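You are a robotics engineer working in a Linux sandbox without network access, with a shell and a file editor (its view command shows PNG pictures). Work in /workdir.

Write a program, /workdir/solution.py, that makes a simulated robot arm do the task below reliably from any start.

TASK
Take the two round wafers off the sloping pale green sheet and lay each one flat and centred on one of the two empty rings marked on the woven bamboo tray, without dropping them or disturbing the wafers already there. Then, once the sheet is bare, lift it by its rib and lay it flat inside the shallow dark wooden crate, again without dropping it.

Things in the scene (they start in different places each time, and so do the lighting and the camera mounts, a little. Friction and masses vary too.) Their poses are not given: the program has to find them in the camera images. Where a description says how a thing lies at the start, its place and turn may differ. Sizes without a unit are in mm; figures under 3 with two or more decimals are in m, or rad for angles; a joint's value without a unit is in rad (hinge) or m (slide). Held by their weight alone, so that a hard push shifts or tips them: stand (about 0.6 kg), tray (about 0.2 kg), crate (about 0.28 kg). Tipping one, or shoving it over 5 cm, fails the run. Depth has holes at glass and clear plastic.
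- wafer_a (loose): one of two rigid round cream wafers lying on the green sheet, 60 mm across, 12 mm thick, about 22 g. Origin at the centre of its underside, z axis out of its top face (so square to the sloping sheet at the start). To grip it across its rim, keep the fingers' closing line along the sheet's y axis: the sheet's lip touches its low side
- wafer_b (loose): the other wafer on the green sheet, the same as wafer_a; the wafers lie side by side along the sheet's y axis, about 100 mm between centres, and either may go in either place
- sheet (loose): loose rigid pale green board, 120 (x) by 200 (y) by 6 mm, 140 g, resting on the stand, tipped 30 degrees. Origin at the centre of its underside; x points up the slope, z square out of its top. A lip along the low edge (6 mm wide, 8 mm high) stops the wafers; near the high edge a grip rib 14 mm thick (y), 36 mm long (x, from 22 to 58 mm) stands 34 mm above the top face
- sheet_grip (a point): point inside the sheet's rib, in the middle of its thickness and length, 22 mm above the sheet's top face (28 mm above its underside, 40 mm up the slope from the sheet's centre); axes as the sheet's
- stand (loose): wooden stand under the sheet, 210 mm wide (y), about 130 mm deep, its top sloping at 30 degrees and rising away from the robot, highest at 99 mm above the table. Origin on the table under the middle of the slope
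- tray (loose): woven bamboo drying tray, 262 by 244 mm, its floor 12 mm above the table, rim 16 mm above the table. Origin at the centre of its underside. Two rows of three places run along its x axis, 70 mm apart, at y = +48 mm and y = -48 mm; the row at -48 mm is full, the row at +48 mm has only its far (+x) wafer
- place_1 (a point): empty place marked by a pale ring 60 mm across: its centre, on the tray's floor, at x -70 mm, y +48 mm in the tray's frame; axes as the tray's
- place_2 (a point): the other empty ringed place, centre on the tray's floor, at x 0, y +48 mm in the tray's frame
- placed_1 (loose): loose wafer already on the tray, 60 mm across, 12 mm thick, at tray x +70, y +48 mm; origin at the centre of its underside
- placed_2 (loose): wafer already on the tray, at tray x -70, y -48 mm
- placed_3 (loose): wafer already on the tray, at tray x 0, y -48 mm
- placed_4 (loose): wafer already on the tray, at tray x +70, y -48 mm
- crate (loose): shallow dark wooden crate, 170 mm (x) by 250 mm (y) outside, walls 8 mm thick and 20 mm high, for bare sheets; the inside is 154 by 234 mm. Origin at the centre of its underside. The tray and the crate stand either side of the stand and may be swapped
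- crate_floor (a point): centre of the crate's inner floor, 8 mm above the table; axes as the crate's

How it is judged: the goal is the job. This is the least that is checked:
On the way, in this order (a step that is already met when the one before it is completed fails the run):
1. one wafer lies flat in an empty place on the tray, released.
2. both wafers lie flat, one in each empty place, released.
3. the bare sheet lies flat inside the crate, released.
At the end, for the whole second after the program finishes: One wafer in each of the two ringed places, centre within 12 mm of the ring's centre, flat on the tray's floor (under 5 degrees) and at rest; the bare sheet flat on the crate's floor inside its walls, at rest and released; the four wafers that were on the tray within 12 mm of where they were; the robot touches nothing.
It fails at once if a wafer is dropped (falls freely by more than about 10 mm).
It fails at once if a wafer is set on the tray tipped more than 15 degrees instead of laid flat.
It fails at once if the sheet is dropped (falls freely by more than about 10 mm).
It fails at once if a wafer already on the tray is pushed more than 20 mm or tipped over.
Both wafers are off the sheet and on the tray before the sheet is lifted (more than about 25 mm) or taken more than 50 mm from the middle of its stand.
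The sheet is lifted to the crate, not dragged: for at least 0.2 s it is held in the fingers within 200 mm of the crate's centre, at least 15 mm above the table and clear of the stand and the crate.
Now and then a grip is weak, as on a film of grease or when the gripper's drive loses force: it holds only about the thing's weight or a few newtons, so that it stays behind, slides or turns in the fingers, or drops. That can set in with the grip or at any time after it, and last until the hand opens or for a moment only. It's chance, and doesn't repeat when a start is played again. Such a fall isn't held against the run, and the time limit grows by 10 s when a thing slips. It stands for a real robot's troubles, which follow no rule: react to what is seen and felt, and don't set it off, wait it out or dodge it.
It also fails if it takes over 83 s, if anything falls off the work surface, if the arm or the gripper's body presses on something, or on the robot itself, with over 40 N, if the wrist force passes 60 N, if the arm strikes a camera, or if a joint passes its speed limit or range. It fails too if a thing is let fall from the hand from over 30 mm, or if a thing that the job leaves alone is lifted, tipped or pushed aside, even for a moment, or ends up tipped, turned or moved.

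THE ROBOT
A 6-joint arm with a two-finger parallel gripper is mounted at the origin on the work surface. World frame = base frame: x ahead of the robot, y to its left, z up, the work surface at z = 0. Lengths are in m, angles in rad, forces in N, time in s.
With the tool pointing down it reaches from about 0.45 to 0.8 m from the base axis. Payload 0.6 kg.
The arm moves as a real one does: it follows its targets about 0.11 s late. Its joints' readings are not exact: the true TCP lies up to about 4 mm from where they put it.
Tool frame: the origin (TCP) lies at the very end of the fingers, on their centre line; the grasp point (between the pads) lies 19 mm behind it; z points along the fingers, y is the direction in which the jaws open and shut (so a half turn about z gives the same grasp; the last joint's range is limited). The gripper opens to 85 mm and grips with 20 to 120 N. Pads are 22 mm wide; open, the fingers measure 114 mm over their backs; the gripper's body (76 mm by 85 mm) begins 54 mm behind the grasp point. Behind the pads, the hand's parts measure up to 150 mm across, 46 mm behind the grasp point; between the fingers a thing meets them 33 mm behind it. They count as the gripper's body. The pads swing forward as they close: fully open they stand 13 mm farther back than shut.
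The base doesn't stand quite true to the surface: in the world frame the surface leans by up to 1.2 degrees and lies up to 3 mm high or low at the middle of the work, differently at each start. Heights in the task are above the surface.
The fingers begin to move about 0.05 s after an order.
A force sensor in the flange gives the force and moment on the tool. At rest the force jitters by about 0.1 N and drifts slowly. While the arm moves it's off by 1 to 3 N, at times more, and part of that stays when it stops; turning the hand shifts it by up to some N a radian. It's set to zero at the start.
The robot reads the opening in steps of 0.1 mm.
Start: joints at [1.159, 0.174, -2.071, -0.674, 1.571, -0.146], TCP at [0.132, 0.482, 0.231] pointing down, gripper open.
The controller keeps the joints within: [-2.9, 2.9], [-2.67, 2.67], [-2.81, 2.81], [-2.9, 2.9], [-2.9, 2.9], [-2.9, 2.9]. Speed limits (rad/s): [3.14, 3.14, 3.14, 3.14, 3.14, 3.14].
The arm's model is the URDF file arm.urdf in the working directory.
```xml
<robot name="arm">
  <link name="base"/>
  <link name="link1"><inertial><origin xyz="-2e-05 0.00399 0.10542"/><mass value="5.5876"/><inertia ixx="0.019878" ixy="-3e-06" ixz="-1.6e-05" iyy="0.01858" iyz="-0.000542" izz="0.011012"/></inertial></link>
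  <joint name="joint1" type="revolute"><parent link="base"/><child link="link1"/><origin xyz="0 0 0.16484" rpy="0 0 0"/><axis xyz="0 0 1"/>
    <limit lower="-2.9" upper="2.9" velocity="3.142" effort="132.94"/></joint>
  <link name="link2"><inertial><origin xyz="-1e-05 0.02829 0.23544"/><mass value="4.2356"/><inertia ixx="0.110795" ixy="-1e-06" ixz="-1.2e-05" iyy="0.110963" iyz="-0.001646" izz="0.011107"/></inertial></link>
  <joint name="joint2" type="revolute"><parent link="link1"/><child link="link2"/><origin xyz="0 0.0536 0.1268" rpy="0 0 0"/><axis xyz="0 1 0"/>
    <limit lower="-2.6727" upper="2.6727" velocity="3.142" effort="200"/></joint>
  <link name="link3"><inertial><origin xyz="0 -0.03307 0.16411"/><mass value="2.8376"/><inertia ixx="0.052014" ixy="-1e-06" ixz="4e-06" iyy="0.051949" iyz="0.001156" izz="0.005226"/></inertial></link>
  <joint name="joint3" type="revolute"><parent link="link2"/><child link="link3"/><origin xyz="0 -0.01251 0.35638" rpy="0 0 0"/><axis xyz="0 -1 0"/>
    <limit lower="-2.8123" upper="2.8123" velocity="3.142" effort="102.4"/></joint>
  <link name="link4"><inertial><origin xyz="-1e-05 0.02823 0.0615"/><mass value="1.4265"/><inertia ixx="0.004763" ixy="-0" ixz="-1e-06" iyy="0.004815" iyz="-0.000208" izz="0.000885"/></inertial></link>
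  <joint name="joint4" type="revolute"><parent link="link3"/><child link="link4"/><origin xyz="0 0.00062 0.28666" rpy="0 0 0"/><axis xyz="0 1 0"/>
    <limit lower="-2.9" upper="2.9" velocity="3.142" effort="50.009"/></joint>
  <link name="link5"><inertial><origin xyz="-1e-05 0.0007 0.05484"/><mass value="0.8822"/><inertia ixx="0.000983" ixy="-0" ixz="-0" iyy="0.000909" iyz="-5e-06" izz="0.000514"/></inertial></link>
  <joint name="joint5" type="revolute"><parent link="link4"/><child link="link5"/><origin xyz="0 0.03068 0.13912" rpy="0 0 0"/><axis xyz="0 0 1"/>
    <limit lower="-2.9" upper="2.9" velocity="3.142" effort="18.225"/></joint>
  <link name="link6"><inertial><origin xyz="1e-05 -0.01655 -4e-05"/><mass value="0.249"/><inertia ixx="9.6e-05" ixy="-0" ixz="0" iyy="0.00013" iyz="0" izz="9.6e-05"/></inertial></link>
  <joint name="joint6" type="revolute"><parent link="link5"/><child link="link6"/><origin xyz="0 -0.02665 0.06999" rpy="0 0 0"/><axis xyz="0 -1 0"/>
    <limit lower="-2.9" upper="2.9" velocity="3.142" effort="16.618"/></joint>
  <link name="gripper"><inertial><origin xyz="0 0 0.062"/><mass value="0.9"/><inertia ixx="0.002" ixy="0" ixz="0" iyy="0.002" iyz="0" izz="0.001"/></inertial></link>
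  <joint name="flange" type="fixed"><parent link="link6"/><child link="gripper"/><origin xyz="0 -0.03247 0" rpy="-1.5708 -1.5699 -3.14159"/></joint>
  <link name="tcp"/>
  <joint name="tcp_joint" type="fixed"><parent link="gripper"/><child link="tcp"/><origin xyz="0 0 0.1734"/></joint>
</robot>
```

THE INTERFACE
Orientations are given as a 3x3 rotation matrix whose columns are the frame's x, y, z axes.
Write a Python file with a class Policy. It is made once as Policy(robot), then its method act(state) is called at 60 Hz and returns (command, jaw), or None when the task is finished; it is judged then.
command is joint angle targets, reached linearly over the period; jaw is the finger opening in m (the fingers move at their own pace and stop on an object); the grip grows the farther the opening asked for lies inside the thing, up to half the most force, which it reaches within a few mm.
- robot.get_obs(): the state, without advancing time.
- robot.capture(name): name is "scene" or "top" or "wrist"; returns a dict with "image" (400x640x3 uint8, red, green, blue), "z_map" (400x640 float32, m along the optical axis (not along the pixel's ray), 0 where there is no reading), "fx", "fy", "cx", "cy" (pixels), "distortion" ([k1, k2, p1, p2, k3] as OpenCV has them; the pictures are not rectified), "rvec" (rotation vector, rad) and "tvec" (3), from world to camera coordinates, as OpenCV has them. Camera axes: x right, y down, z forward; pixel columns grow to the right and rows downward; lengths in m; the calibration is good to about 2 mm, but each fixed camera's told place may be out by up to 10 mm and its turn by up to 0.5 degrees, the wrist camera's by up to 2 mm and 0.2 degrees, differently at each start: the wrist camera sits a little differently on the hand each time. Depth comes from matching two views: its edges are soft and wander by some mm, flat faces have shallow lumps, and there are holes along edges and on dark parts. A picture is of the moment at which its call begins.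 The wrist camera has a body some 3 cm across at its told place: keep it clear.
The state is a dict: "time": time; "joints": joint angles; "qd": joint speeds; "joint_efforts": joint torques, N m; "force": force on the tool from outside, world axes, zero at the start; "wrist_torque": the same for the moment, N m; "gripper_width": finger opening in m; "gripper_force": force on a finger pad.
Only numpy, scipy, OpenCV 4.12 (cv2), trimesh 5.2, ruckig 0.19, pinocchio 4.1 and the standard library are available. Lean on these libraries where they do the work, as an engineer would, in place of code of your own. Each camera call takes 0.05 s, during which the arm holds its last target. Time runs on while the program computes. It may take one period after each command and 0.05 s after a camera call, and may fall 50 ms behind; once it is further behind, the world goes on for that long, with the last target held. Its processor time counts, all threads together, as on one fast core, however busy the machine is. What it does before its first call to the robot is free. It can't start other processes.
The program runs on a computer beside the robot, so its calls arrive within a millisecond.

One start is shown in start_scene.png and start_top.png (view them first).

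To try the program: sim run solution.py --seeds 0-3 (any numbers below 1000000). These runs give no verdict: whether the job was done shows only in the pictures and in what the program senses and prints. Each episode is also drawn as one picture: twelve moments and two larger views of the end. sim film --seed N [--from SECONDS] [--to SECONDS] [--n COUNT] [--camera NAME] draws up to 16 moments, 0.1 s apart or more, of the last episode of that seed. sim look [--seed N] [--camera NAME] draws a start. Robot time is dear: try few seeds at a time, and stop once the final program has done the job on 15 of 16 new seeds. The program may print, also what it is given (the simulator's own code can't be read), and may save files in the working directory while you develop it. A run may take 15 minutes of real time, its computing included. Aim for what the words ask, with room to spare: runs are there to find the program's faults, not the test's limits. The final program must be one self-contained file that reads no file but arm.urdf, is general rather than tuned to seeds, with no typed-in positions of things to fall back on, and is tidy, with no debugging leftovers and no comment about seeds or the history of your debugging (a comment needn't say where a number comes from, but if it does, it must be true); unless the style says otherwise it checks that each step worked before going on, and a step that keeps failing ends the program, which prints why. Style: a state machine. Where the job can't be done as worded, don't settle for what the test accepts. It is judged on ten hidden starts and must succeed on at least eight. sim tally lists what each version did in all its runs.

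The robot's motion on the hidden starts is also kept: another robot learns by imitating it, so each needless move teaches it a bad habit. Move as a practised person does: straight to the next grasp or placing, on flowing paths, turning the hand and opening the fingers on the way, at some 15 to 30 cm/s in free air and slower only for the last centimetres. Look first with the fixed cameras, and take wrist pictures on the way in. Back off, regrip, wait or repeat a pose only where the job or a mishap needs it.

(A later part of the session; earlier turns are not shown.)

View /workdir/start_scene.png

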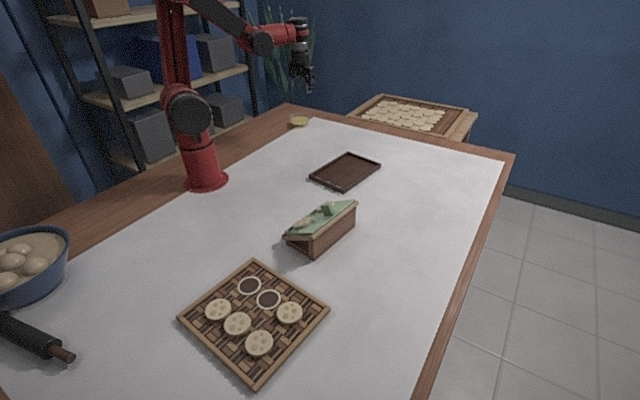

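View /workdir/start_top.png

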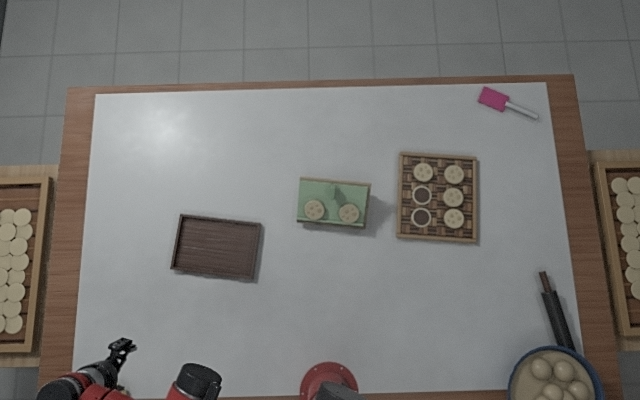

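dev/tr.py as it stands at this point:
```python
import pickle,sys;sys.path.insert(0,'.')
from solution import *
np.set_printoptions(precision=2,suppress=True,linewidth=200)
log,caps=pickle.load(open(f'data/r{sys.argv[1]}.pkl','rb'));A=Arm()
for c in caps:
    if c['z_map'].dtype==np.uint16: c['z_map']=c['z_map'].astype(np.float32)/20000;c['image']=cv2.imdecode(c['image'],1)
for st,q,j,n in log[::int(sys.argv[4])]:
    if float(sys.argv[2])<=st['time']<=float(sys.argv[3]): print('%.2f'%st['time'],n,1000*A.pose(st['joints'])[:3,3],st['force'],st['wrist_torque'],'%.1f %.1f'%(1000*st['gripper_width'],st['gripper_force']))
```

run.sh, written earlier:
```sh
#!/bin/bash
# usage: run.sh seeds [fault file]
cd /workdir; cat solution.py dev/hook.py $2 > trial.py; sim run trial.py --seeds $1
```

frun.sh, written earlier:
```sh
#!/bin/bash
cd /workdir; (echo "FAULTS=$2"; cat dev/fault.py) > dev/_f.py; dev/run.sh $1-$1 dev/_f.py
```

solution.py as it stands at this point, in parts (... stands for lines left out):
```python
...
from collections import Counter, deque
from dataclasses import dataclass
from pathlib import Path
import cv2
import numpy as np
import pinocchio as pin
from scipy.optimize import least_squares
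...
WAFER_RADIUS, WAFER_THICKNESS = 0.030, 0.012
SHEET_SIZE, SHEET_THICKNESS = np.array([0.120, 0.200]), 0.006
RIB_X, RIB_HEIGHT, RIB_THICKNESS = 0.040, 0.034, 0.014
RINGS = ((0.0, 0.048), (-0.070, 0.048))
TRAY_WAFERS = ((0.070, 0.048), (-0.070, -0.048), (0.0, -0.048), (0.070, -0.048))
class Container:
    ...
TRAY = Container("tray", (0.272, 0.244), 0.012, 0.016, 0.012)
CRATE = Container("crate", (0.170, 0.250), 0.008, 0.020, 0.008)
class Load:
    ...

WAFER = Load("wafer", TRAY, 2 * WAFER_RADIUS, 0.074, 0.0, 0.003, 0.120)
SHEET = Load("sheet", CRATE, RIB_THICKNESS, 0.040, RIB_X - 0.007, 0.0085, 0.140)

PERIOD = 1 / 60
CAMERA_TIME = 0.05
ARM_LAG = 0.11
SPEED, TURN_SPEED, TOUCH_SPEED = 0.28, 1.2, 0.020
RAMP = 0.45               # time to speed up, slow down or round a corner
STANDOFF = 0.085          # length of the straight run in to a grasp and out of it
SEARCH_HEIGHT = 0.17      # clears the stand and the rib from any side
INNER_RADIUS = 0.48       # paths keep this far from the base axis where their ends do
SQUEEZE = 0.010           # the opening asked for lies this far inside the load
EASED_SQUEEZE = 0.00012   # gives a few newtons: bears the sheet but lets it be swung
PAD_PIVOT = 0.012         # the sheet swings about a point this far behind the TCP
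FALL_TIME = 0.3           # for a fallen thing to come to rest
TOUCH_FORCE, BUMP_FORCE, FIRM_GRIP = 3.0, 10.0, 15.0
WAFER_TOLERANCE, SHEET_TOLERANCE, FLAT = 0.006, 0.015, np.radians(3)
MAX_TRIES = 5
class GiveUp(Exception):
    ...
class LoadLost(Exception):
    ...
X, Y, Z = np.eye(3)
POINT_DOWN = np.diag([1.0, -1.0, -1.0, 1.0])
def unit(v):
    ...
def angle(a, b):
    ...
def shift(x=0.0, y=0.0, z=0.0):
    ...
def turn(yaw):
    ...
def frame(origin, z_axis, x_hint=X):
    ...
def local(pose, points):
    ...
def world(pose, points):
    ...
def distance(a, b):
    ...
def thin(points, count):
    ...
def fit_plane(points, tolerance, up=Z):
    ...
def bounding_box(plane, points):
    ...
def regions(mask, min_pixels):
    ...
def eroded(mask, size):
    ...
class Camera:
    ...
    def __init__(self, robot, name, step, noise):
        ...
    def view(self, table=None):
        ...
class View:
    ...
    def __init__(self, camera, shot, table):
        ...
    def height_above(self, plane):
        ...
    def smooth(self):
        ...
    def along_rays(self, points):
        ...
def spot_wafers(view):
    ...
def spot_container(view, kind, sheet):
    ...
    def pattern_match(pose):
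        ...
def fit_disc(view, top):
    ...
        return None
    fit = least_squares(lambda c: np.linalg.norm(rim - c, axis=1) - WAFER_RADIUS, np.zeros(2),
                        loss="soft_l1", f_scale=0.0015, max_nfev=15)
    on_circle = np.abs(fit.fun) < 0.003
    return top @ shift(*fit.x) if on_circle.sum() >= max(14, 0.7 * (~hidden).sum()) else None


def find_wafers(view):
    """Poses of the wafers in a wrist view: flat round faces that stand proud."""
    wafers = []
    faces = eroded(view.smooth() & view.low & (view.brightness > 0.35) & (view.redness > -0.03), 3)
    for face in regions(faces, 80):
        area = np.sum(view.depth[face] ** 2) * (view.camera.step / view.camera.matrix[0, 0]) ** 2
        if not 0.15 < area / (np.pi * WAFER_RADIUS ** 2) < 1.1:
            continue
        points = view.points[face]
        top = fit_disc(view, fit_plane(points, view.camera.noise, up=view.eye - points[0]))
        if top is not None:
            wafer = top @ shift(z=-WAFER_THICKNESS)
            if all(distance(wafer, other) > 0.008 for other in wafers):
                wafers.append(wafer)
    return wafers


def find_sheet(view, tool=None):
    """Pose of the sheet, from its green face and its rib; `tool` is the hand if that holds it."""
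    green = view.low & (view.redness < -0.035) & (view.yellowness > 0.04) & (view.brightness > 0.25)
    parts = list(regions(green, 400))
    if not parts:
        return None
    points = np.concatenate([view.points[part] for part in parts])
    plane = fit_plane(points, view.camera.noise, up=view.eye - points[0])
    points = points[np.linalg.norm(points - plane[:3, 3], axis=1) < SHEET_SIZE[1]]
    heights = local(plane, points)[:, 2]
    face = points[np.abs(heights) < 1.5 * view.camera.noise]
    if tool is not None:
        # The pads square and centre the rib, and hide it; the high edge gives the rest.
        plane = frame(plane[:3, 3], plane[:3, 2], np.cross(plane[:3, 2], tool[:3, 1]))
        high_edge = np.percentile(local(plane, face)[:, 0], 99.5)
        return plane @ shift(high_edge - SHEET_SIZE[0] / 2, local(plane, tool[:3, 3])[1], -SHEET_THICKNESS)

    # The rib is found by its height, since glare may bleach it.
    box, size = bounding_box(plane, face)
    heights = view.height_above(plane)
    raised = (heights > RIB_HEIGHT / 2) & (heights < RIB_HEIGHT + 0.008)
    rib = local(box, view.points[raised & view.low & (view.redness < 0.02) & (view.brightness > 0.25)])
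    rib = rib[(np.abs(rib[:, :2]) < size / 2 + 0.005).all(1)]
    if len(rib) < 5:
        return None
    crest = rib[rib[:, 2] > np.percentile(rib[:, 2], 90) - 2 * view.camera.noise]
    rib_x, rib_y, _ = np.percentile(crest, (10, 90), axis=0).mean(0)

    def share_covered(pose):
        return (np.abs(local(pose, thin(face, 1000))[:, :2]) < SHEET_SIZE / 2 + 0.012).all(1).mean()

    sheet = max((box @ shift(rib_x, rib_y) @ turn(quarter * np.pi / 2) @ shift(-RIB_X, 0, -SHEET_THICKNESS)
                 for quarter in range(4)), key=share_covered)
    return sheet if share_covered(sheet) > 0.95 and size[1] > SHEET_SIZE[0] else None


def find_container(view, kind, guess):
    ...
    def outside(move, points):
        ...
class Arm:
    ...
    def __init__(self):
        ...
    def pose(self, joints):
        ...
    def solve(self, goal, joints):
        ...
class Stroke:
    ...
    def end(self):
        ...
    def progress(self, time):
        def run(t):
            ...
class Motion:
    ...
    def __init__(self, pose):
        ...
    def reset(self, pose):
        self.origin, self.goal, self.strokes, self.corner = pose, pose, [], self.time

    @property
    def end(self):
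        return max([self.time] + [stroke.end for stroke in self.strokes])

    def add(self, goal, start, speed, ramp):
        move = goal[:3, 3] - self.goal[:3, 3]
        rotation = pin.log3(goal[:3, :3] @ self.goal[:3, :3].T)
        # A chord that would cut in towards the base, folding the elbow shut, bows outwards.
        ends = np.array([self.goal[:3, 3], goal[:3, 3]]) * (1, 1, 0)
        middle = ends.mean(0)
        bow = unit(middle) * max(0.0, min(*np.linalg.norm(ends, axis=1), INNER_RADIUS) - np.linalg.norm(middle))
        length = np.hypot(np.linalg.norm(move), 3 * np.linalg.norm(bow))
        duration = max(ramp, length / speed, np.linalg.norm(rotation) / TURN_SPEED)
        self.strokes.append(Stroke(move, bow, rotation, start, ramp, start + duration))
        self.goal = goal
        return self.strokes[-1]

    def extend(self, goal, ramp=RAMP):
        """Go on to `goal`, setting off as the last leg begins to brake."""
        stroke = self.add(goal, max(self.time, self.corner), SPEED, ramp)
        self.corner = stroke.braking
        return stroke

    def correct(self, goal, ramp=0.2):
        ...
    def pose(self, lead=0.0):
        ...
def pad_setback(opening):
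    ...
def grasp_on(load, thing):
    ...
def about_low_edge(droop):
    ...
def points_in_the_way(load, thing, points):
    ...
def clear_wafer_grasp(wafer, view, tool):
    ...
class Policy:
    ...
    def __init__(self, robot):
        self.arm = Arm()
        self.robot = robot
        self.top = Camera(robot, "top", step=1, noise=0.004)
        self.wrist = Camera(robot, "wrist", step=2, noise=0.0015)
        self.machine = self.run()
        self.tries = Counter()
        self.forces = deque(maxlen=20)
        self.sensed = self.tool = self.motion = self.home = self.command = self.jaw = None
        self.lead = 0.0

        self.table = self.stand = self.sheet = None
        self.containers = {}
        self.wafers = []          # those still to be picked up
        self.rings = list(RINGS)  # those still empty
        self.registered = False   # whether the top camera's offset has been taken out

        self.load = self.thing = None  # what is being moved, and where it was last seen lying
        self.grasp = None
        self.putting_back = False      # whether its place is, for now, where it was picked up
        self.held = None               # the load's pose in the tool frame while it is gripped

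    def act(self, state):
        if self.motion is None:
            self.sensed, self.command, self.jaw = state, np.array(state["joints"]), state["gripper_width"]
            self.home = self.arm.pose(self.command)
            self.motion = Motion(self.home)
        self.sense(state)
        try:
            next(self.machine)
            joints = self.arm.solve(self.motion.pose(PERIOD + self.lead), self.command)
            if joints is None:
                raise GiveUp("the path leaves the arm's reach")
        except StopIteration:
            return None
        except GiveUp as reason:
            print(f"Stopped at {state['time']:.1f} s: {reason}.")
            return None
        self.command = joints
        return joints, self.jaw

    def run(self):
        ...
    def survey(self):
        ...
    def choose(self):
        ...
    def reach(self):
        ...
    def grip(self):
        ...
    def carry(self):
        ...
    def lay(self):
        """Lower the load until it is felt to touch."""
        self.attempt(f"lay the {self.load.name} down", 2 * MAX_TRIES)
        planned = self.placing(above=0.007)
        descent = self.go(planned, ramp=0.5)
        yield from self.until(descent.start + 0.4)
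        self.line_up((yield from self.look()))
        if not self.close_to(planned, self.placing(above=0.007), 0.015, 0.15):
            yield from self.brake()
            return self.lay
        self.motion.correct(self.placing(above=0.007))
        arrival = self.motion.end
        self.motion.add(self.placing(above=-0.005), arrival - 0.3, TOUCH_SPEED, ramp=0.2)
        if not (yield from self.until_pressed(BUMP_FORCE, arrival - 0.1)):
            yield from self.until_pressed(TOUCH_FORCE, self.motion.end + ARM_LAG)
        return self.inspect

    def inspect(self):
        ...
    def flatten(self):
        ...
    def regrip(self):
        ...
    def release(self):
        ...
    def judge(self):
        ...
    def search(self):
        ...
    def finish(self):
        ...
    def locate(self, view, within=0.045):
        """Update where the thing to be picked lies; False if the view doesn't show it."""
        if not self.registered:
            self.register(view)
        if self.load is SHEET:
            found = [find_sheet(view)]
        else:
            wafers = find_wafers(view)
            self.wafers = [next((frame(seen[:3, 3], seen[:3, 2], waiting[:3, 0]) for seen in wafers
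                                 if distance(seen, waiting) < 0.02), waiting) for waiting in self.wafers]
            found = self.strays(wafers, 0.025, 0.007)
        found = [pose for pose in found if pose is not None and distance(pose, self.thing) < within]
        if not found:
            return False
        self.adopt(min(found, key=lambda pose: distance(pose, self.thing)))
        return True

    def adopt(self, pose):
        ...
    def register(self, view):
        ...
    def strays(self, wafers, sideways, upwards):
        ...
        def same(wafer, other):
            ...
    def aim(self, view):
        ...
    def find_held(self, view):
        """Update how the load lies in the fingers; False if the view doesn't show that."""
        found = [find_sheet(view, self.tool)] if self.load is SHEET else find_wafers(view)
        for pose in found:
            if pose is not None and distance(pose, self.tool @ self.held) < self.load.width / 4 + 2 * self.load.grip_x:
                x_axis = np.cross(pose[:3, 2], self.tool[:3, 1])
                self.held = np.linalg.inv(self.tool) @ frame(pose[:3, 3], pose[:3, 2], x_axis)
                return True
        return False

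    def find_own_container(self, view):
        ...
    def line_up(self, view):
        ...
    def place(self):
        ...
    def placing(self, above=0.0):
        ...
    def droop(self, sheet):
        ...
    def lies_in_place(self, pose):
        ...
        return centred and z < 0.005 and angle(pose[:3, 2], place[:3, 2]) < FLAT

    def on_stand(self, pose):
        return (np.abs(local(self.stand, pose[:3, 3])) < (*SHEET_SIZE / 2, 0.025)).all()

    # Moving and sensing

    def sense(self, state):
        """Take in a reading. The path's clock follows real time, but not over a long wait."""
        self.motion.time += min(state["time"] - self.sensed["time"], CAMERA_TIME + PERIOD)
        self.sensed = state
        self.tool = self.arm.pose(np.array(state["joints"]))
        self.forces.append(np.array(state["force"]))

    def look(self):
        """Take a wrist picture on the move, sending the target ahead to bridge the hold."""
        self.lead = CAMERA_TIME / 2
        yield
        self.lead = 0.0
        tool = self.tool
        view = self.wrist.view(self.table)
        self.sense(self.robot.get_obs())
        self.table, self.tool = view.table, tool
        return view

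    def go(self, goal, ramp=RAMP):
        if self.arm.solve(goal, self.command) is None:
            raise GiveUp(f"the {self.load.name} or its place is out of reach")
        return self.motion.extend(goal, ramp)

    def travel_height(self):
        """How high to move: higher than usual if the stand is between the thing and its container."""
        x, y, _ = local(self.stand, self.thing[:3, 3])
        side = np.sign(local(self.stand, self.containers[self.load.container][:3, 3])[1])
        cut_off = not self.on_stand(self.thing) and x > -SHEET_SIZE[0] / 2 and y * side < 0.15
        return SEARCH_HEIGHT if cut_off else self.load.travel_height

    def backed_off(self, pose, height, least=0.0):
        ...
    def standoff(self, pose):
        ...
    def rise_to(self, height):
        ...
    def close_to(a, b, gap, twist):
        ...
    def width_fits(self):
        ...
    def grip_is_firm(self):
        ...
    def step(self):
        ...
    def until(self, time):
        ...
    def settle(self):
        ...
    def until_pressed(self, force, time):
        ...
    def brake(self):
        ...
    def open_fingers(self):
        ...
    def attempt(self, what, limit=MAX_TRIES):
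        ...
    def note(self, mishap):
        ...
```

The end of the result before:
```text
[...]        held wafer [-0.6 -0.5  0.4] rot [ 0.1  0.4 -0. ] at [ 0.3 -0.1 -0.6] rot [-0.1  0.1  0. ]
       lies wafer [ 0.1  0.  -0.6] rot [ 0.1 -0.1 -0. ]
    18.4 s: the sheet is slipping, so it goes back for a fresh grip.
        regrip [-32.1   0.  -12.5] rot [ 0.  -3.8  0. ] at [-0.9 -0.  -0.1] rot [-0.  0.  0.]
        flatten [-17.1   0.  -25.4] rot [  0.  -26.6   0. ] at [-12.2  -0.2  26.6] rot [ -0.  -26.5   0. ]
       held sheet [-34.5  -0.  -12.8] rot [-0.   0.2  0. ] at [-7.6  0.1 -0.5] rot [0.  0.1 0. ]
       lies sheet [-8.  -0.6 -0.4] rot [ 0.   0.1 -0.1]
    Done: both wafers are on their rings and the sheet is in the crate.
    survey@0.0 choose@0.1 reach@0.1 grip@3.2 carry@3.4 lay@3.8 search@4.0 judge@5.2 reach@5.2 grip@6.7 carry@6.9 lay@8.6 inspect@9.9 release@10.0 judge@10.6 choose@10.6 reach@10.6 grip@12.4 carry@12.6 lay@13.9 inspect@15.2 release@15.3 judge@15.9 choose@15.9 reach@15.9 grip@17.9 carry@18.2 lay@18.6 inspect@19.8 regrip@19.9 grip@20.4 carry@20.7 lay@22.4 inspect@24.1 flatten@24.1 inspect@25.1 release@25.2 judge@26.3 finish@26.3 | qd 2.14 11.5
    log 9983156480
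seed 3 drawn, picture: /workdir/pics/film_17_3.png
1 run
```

```bash
cd /workdir; python3 dev/plot.py 9983156480; python3 dev/tr.py 9983156480 6.8 7.5 3; sim film --seed 3 --from 21.4 --to 26 --n 16
```

View /workdir/dev/a.png

```text
6.80 grip [528.01  85.44  56.99] [-0.18 -1.52  0.42] [-0.07  0.41 -0.01] 66.0 0.0
6.85 grip [528.08  85.48  57.15] [-8.04 -2.3   7.4 ] [-0.01  0.81 -0.01] 58.8 23.0
6.90 carry [528.38  85.48  57.69] [-2.18 -1.26  4.11] [-0.11  0.44 -0.05] 57.2 62.7
6.95 carry [528.36  85.49  57.7 ] [-3.28 -0.9   4.29] [-0.09  0.52 -0.01] 57.2 62.5
7.00 carry [528.36  85.47  57.69] [-3.15 -1.41  5.6 ] [-0.13  0.39 -0.04] 57.2 62.6
7.05 carry [528.36  85.46  57.68] [-3.7  -1.11  6.2 ] [-0.09  0.43 -0.03] 57.2 62.7
7.10 carry [528.35  85.48  57.68] [-2.94 -1.11  4.03] [-0.11  0.47 -0.02] 57.2 62.6
7.15 carry [528.2   85.45  57.79] [ 1.5  -0.97 -0.94] [-0.03  0.24 -0.01] 57.1 63.7
7.20 carry [527.7   85.41  59.21] [-0.09 -1.26 -1.14] [-0.08  0.48 -0.02] 57.1 63.7
7.25 carry [527.66  85.48  62.85] [ 0.34 -1.19 -1.03] [-0.06  0.47 -0.02] 57.1 63.7
7.30 carry [527.74  85.4   67.95] [ 0.02 -1.2  -1.25] [-0.07  0.47 -0.01] 57.1 63.7
7.40 carry [527.54  85.4   81.27] [-0.29 -1.2  -2.9 ] [-0.09  0.55 -0.02] 57.1 63.7
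7.45 carry [528.52  85.53  90.03] [ 0.84 -0.57  1.71] [-0.03  0.29 -0.02] 57.1 63.7
7.50 carry [527.54  85.35  96.45] [ 0.14 -1.46 -1.88] [-0.1   0.57 -0.02] 57.1 63.7
picture: /workdir/pics/part_0_3.png
```

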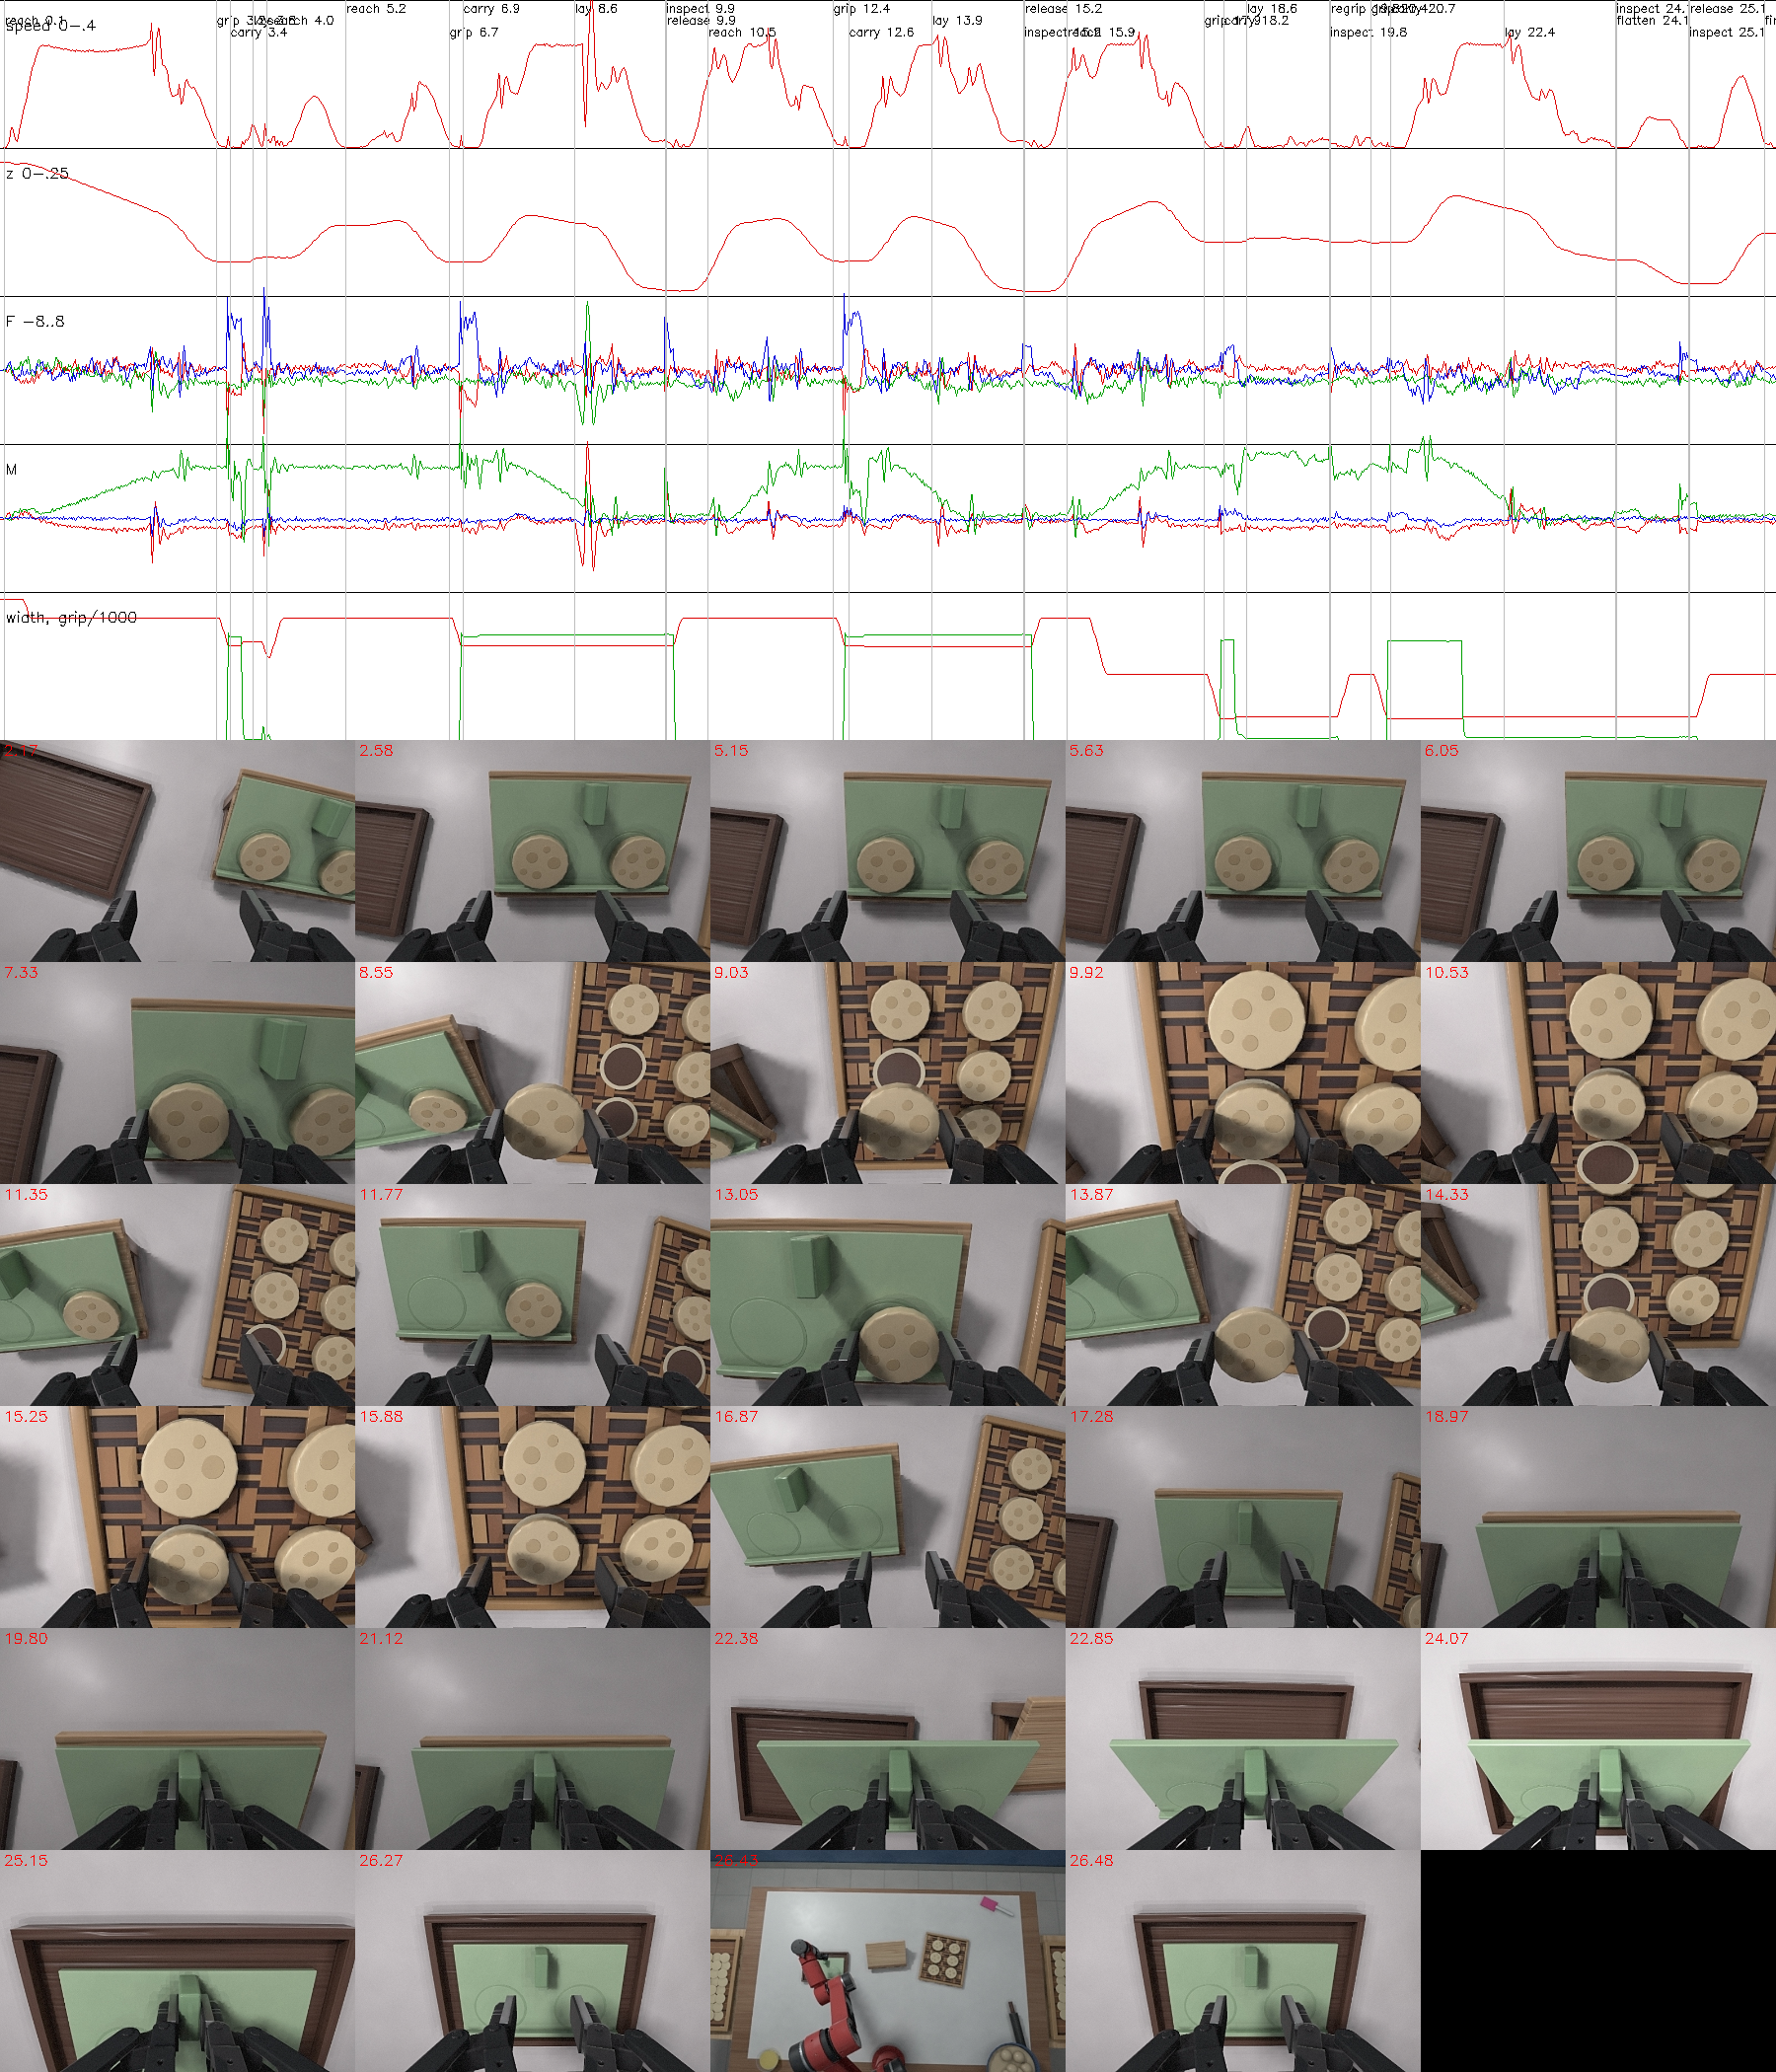

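```bash
cd /workdir; python3 - <<'E'
s=open('solution.py').read()
def rep(a,b):
    global s
    assert s.count(a)==1,a
    s=s.replace(a,b)
def between(a,b,new):
    global s
    i=s.index(a);j=s.index(b,i);s=s[:i]+new+s[j:]
between('    def sense(self','    def travel_height(self','''    def look(self):
        """Take a wrist picture on the move, sending the target ahead to bridge the hold."""
        self.lead = CAMERA_TIME / 2
        yield
        self.lead = 0.0
        view = self.wrist.view(self.table)
        self.motion.time += CAMERA_TIME
        self.table = view.table
        return view

    def go(self, goal, ramp=RAMP):
        """Add a leg to the path, slow enough for the joint that has farthest to go."""
        ends = [self.arm.solve(pose, self.command) for pose in (self.motion.goal, goal)]
        if any(joints is None for joints in ends):
            raise GiveUp(f"the {self.load.name} or its place is out of reach")
        return self.motion.extend(goal, ramp, np.abs(ends[1] - ends[0]).max() / JOINT_SPEED)

''')
between('''        if self.motion is None:''','''        try:
            next(''','''        self.sensed, self.tool = state, self.arm.pose(np.array(state["joints"]))
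        self.forces.append(np.array(state["force"]))
        if self.motion is None:
            self.command, self.jaw = np.array(state["joints"]), state["gripper_width"]
            self.home, self.motion = self.tool, Motion(self.tool)
        self.motion.time += PERIOD
''')
rep('''        self.robot = robot
        self.top''','''        self.top''')
rep('def add(self, goal, start, speed, ramp):','def add(self, goal, start, speed, ramp, least_time=0.0):')
rep('max(ramp, length / speed,','max(ramp, least_time, length / speed,')
rep('def extend(self, goal, ramp=RAMP):','def extend(self, goal, ramp, least_time):')
rep('SPEED, ramp)\n        self.corner','SPEED, ramp, least_time)\n        self.corner')
rep('SPEED, TURN_SPEED, TOUCH_SPEED = 0.28, 1.2, 0.020','SPEED, TOUCH_SPEED, TURN_SPEED, JOINT_SPEED = 0.28, 0.020, 1.0, 1.1')
between('def find_wafers(view)','def find_sheet','''def find_wafers(view, near, within):
    """Poses of the wafers that a wrist view shows near any of the poses: flat round faces that stand proud."""
    wafers = []
    faces = eroded(view.smooth() & view.low & (view.brightness > 0.2) & (view.redness > -0.03), 3)
    for face in regions(faces, 80):
        area = np.sum(view.depth[face] ** 2) * (view.camera.step / view.camera.matrix[0, 0]) ** 2
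        points = view.points[face]
        wanted = any(distance(shift(*points.mean(0)), pose) < within + WAFER_RADIUS for pose in near)
        if not (wanted and 0.15 < area / (np.pi * WAFER_RADIUS ** 2) < 1.1):
            continue
        top = fit_disc(view, fit_plane(thin(points, 500), view.camera.noise, up=view.eye - points[0]))
        if top is not None:
            wafers.append(top @ shift(z=-WAFER_THICKNESS))
    return wafers


''')
rep('wafers = find_wafers(view)\n','wafers = find_wafers(view, [self.thing, *self.wafers], within)\n')
between('''        found = [find_sheet(view, self.tool)]''','''                x_axis = np''','''        expected = self.tool @ self.held
        if self.load is SHEET:
            found, within = [find_sheet(view, self.tool)], 0.07
        else:
            found, within = find_wafers(view, [expected], 0.0), 0.015
        for pose in found:
            if pose is not None and distance(pose, expected) < within:
''')
rep('''        planned = self.placing(above=0.007)
        descent = self.go(planned, ramp=0.5)
        yield from self.until(descent.start + 0.4)
        self.line_up((yield from self.look()))
        if not self.close_to(planned, self.placing(above=0.007), 0.015, 0.15):
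            yield from self.brake()
            return self.lay
        self.motion.correct(self.placing(above=0.007))
''','''        gap, ramp = (0.002, 0.3) if self.putting_back else (0.007, 0.5)
        planned = self.placing(gap)
        descent = self.go(planned, ramp)
        yield from self.until(descent.braking - 2 * CAMERA_TIME)
        self.line_up((yield from self.look()))
        if not self.close_to(planned, self.placing(gap), 0.015, 0.15):
            yield from self.brake()
            return self.lay
        self.motion.correct(self.placing(gap))
''')
open('solution.py','w').write(s)
E
dev/frun.sh 6 "[(1,0.9,None,-1),(3,1.45,None,-1),(5,1.2,None,-1)]" & dev/frun.sh_ 2>/dev/null; wait;  dev/frun.sh 7 "[(1,1.35,None,-1),(3,0.55,None,-1),(4,1.9,None,-1),(6,0.75,None,-1)]"
```

```text
seed 6: ran (34.57 s, 0.08 s of it while the program computed)
  peaks (forces smoothed over 0.04 s; joint_speed as a share of its limit): {'wrist_N': 5.56, 'joint_speed': 0.36}
  printed:
    4.8 s: the wafer slipped from the fingers.
       lies wafer [ -22.9 -204.6  -12.7] rot [0.  0.1 0. ]
       held wafer [ 0.6 -1.  -0.3] rot [ 0.2  0.4 -0. ] at [ 0.7  0.3 -1. ] rot [ 0. -0. -0.]
       lies wafer [ 0.6  0.3 -1. ] rot [ 0.1 -0.2 -0. ]
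    16.4 s: the wafer slipped from the fingers.
       lies wafer [  36.7 -210.4  -12.6] rot [-0.2 -0.2  0. ]
       held wafer [-0.3 -1.1 -0.5] rot [ 0.   0.2 -0. ] at [ 0.3  0.3 -1. ] rot [ 0.2 -0.1 -0. ]
       lies wafer [ 0.3  0.4 -0.9] rot [-0.  -0.1  0. ]
    27.1 s: the sheet slipped from the fingers.
       lies sheet [31.2 87.  11.5] rot [-0.   0.2  8.8]
       held sheet [-33.2   0.   -9.8] rot [ 0.1  0.2 -0. ] at [-0.2 -0.3 -1. ] rot [0.  0.2 0. ]
       lies sheet [ 0.5 -0.7 -0.6] rot [ 0.   0.1 -0.1]
    Done: both wafers are on their rings and the sheet is in the crate.
    survey@0.0 choose@0.1 reach@0.1 grip@3.4 carry@3.6 search@4.8 judge@5.3 reach@5.3 grip@7.9 carry@8.1 lay@9.8 inspect@11.2 release@11.2 judge@11.8 choose@11.8 reach@11.8 grip@14.4 carry@14.6 search@16.4 judge@16.8 reach@16.8 grip@19.2 carry@19.5 lay@20.8 inspect@22.2 release@22.2 judge@22.9 choose@22.9 reach@22.9 grip@25.3 carry@25.6 search@27.1 judge@27.6 reach@27.6 grip@29.1 carry@29.4 lay@30.4 inspect@31.8 release@31.8 judge@32.9 finish@32.9 | qd 1.13 4.9
    log 54874860
seed 6 drawn, picture: /workdir/pics/film_18_6.png
1 run
seed 7: ran (28.87 s, 0.1 s of it while the program computed)
  peaks (forces smoothed over 0.04 s; joint_speed as a share of its limit): {'wrist_N': 5.7, 'joint_speed': 0.47}
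  printed:
    5.2 s: the wafer slipped from the fingers.
       lies wafer [ 29.7 161.6 -12.5] rot [-0.1 -0.   0. ]
       held wafer [0.2 0.  0.5] rot [ 0.2  0.2 -0. ] at [ 0.2 -0.2 -0.2] rot [-0.  0.  0.]
       lies wafer [ 0.3 -0.4 -0.3] rot [ 0.1 -0.1 -0. ]
    14.4 s: the wafer slipped from the fingers.
       lies wafer [125.4 273.1  46.9] rot [ -3.9 -30.2 -13.5]
    18.9 s: the wafer slipped from the fingers.
       lies wafer [-2.9 -4.8 -0.5] rot [-0.1 -0.   0. ]
       held sheet [-33.9  -0.   -9.2] rot [-0.1  0.2  0. ] at [-0.2  0.3 -0.2] rot [0.  0.1 0. ]
       lies sheet [-0.4  0.7 -0.4] rot [ 0.   0.1 -0.2]
    Done: both wafers are on their rings and the sheet is in the crate.
    survey@0.0 choose@0.1 reach@0.1 grip@3.3 carry@3.5 search@5.2 judge@5.7 reach@5.7 grip@7.7 carry@7.9 lay@9.0 inspect@10.3 release@10.4 judge@11.0 choose@11.0 reach@11.0 grip@13.4 carry@13.6 search@14.4 judge@14.9 reach@14.9 grip@16.4 carry@16.6 lay@18.2 search@18.9 judge@20.1 choose@20.1 reach@20.1 grip@22.5 carry@22.8 lay@24.7 inspect@26.1 release@26.1 judge@27.2 finish@27.2 | qd 1.29 12.4833
    log 97376697
seed 7 drawn, picture: /workdir/pics/film_19_7.png
1 run
```

```bash
cd /workdir; dev/frun.sh 6 "[(1,1.42,None,-1),(3,1.75,None,-1),(5,0.95,None,-1)]"; dev/frun.sh 8 "[(1,1.55,None,-1),(3,1.3,None,-1),(5,0.7,0.55,0.02)]"
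```

```text
seed 6: ran (32.27 s, 0.1 s of it while the program computed)
  peaks (forces smoothed over 0.04 s; joint_speed as a share of its limit): {'wrist_N': 5.54, 'joint_speed': 0.42}
  printed:
    5.4 s: the wafer slipped from the fingers.
       lies wafer [ -1.1 -86.   11.3] rot [ 0.1 -0.  -0. ]
       held wafer [ 0.3 -1.  -0.1] rot [ 0.1  0.1 -0. ] at [ 0.3  0.2 -1. ] rot [0. 0. 0.]
       lies wafer [ 0.2  0.2 -0.9] rot [ 0.  -0.1 -0. ]
    15.4 s: the wafer slipped from the fingers.
       lies wafer [ 14.5 -94.7  11.3] rot [0.2 0.  0. ]
       held wafer [ 0.8 -1.1  0.2] rot [ 0.   0.2 -0. ] at [ 0.1 -0.  -1.1] rot [-0.1  0.1  0. ]
       lies wafer [ 0.3  0.1 -0.9] rot [-0.  -0.1  0. ]
    24.6 s: the sheet slipped from the fingers.
       lies sheet [  7.4 170.    5.4] rot [-7.4  0.9 10.1]
       held sheet [-33.8   0.  -10.4] rot [ 0.1  0.3 -0. ] at [-0.2 -0.4 -0.9] rot [-0.   0.1 -0. ]
       lies sheet [ 0.  -1.2 -0.6] rot [ 0.   0.1 -0. ]
    Done: both wafers are on their rings and the sheet is in the crate.
    survey@0.0 choose@0.1 reach@0.1 grip@3.4 carry@3.6 search@5.4 judge@5.9 reach@5.9 grip@7.4 carry@7.6 lay@8.6 inspect@9.9 release@9.9 judge@10.6 choose@10.6 reach@10.6 grip@13.1 carry@13.3 search@15.4 judge@15.8 reach@15.8 grip@17.4 carry@17.6 lay@18.5 inspect@19.9 release@19.9 judge@20.6 choose@20.6 reach@20.6 grip@23.0 carry@23.3 search@24.6 judge@25.1 reach@25.1 grip@26.6 carry@26.9 lay@28.1 inspect@29.4 release@29.5 judge@30.6 finish@30.6 | qd 1.14 4.9667
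    log 142039630
seed 6 drawn, picture: /workdir/pics/film_20_6.png
1 run
seed 8: ran (17.65 s)
  peaks (forces smoothed over 0.04 s; joint_speed as a share of its limit): {'wrist_N': 6.66, 'joint_speed': 0.41}
  printed:
    3.5 s: the wafer is slipping, so it goes back for a fresh grip.
    3.8 s: the wafer slipped from the fingers.
       lies wafer [   1.4 -271.8   47.1] rot [  4.7 -29.8  18.1]
       held wafer [0.8 0.6 1. ] rot [ 0.1  0.4 -0. ] at [ 0.8  0.9 -0.3] rot [0.1 0.  0. ]
       lies wafer [ 0.9  0.4 -0.4] rot [-0.  -0.2  0. ]
    14.8 s: the wafer slipped from the fingers.
       lies wafer [  46.8 -200.1  -12.6] rot [-0.  -0.1  0. ]
    Stopped at 16.2 s: there is no room for the fingers round the wafer.
    survey@0.0 choose@0.1 reach@0.1 grip@3.0 carry@3.2 lay@3.6 search@3.8 judge@4.9 reach@4.9 grip@6.5 carry@6.7 lay@8.5 inspect@9.9 release@9.9 judge@10.5 choose@10.5 reach@10.5 grip@13.0 carry@13.2 search@14.8 judge@15.3 reach@15.3 | qd 1.2 11.7
    log 186973823
seed 8 drawn, picture: /workdir/pics/film_21_8.png
1 run
```

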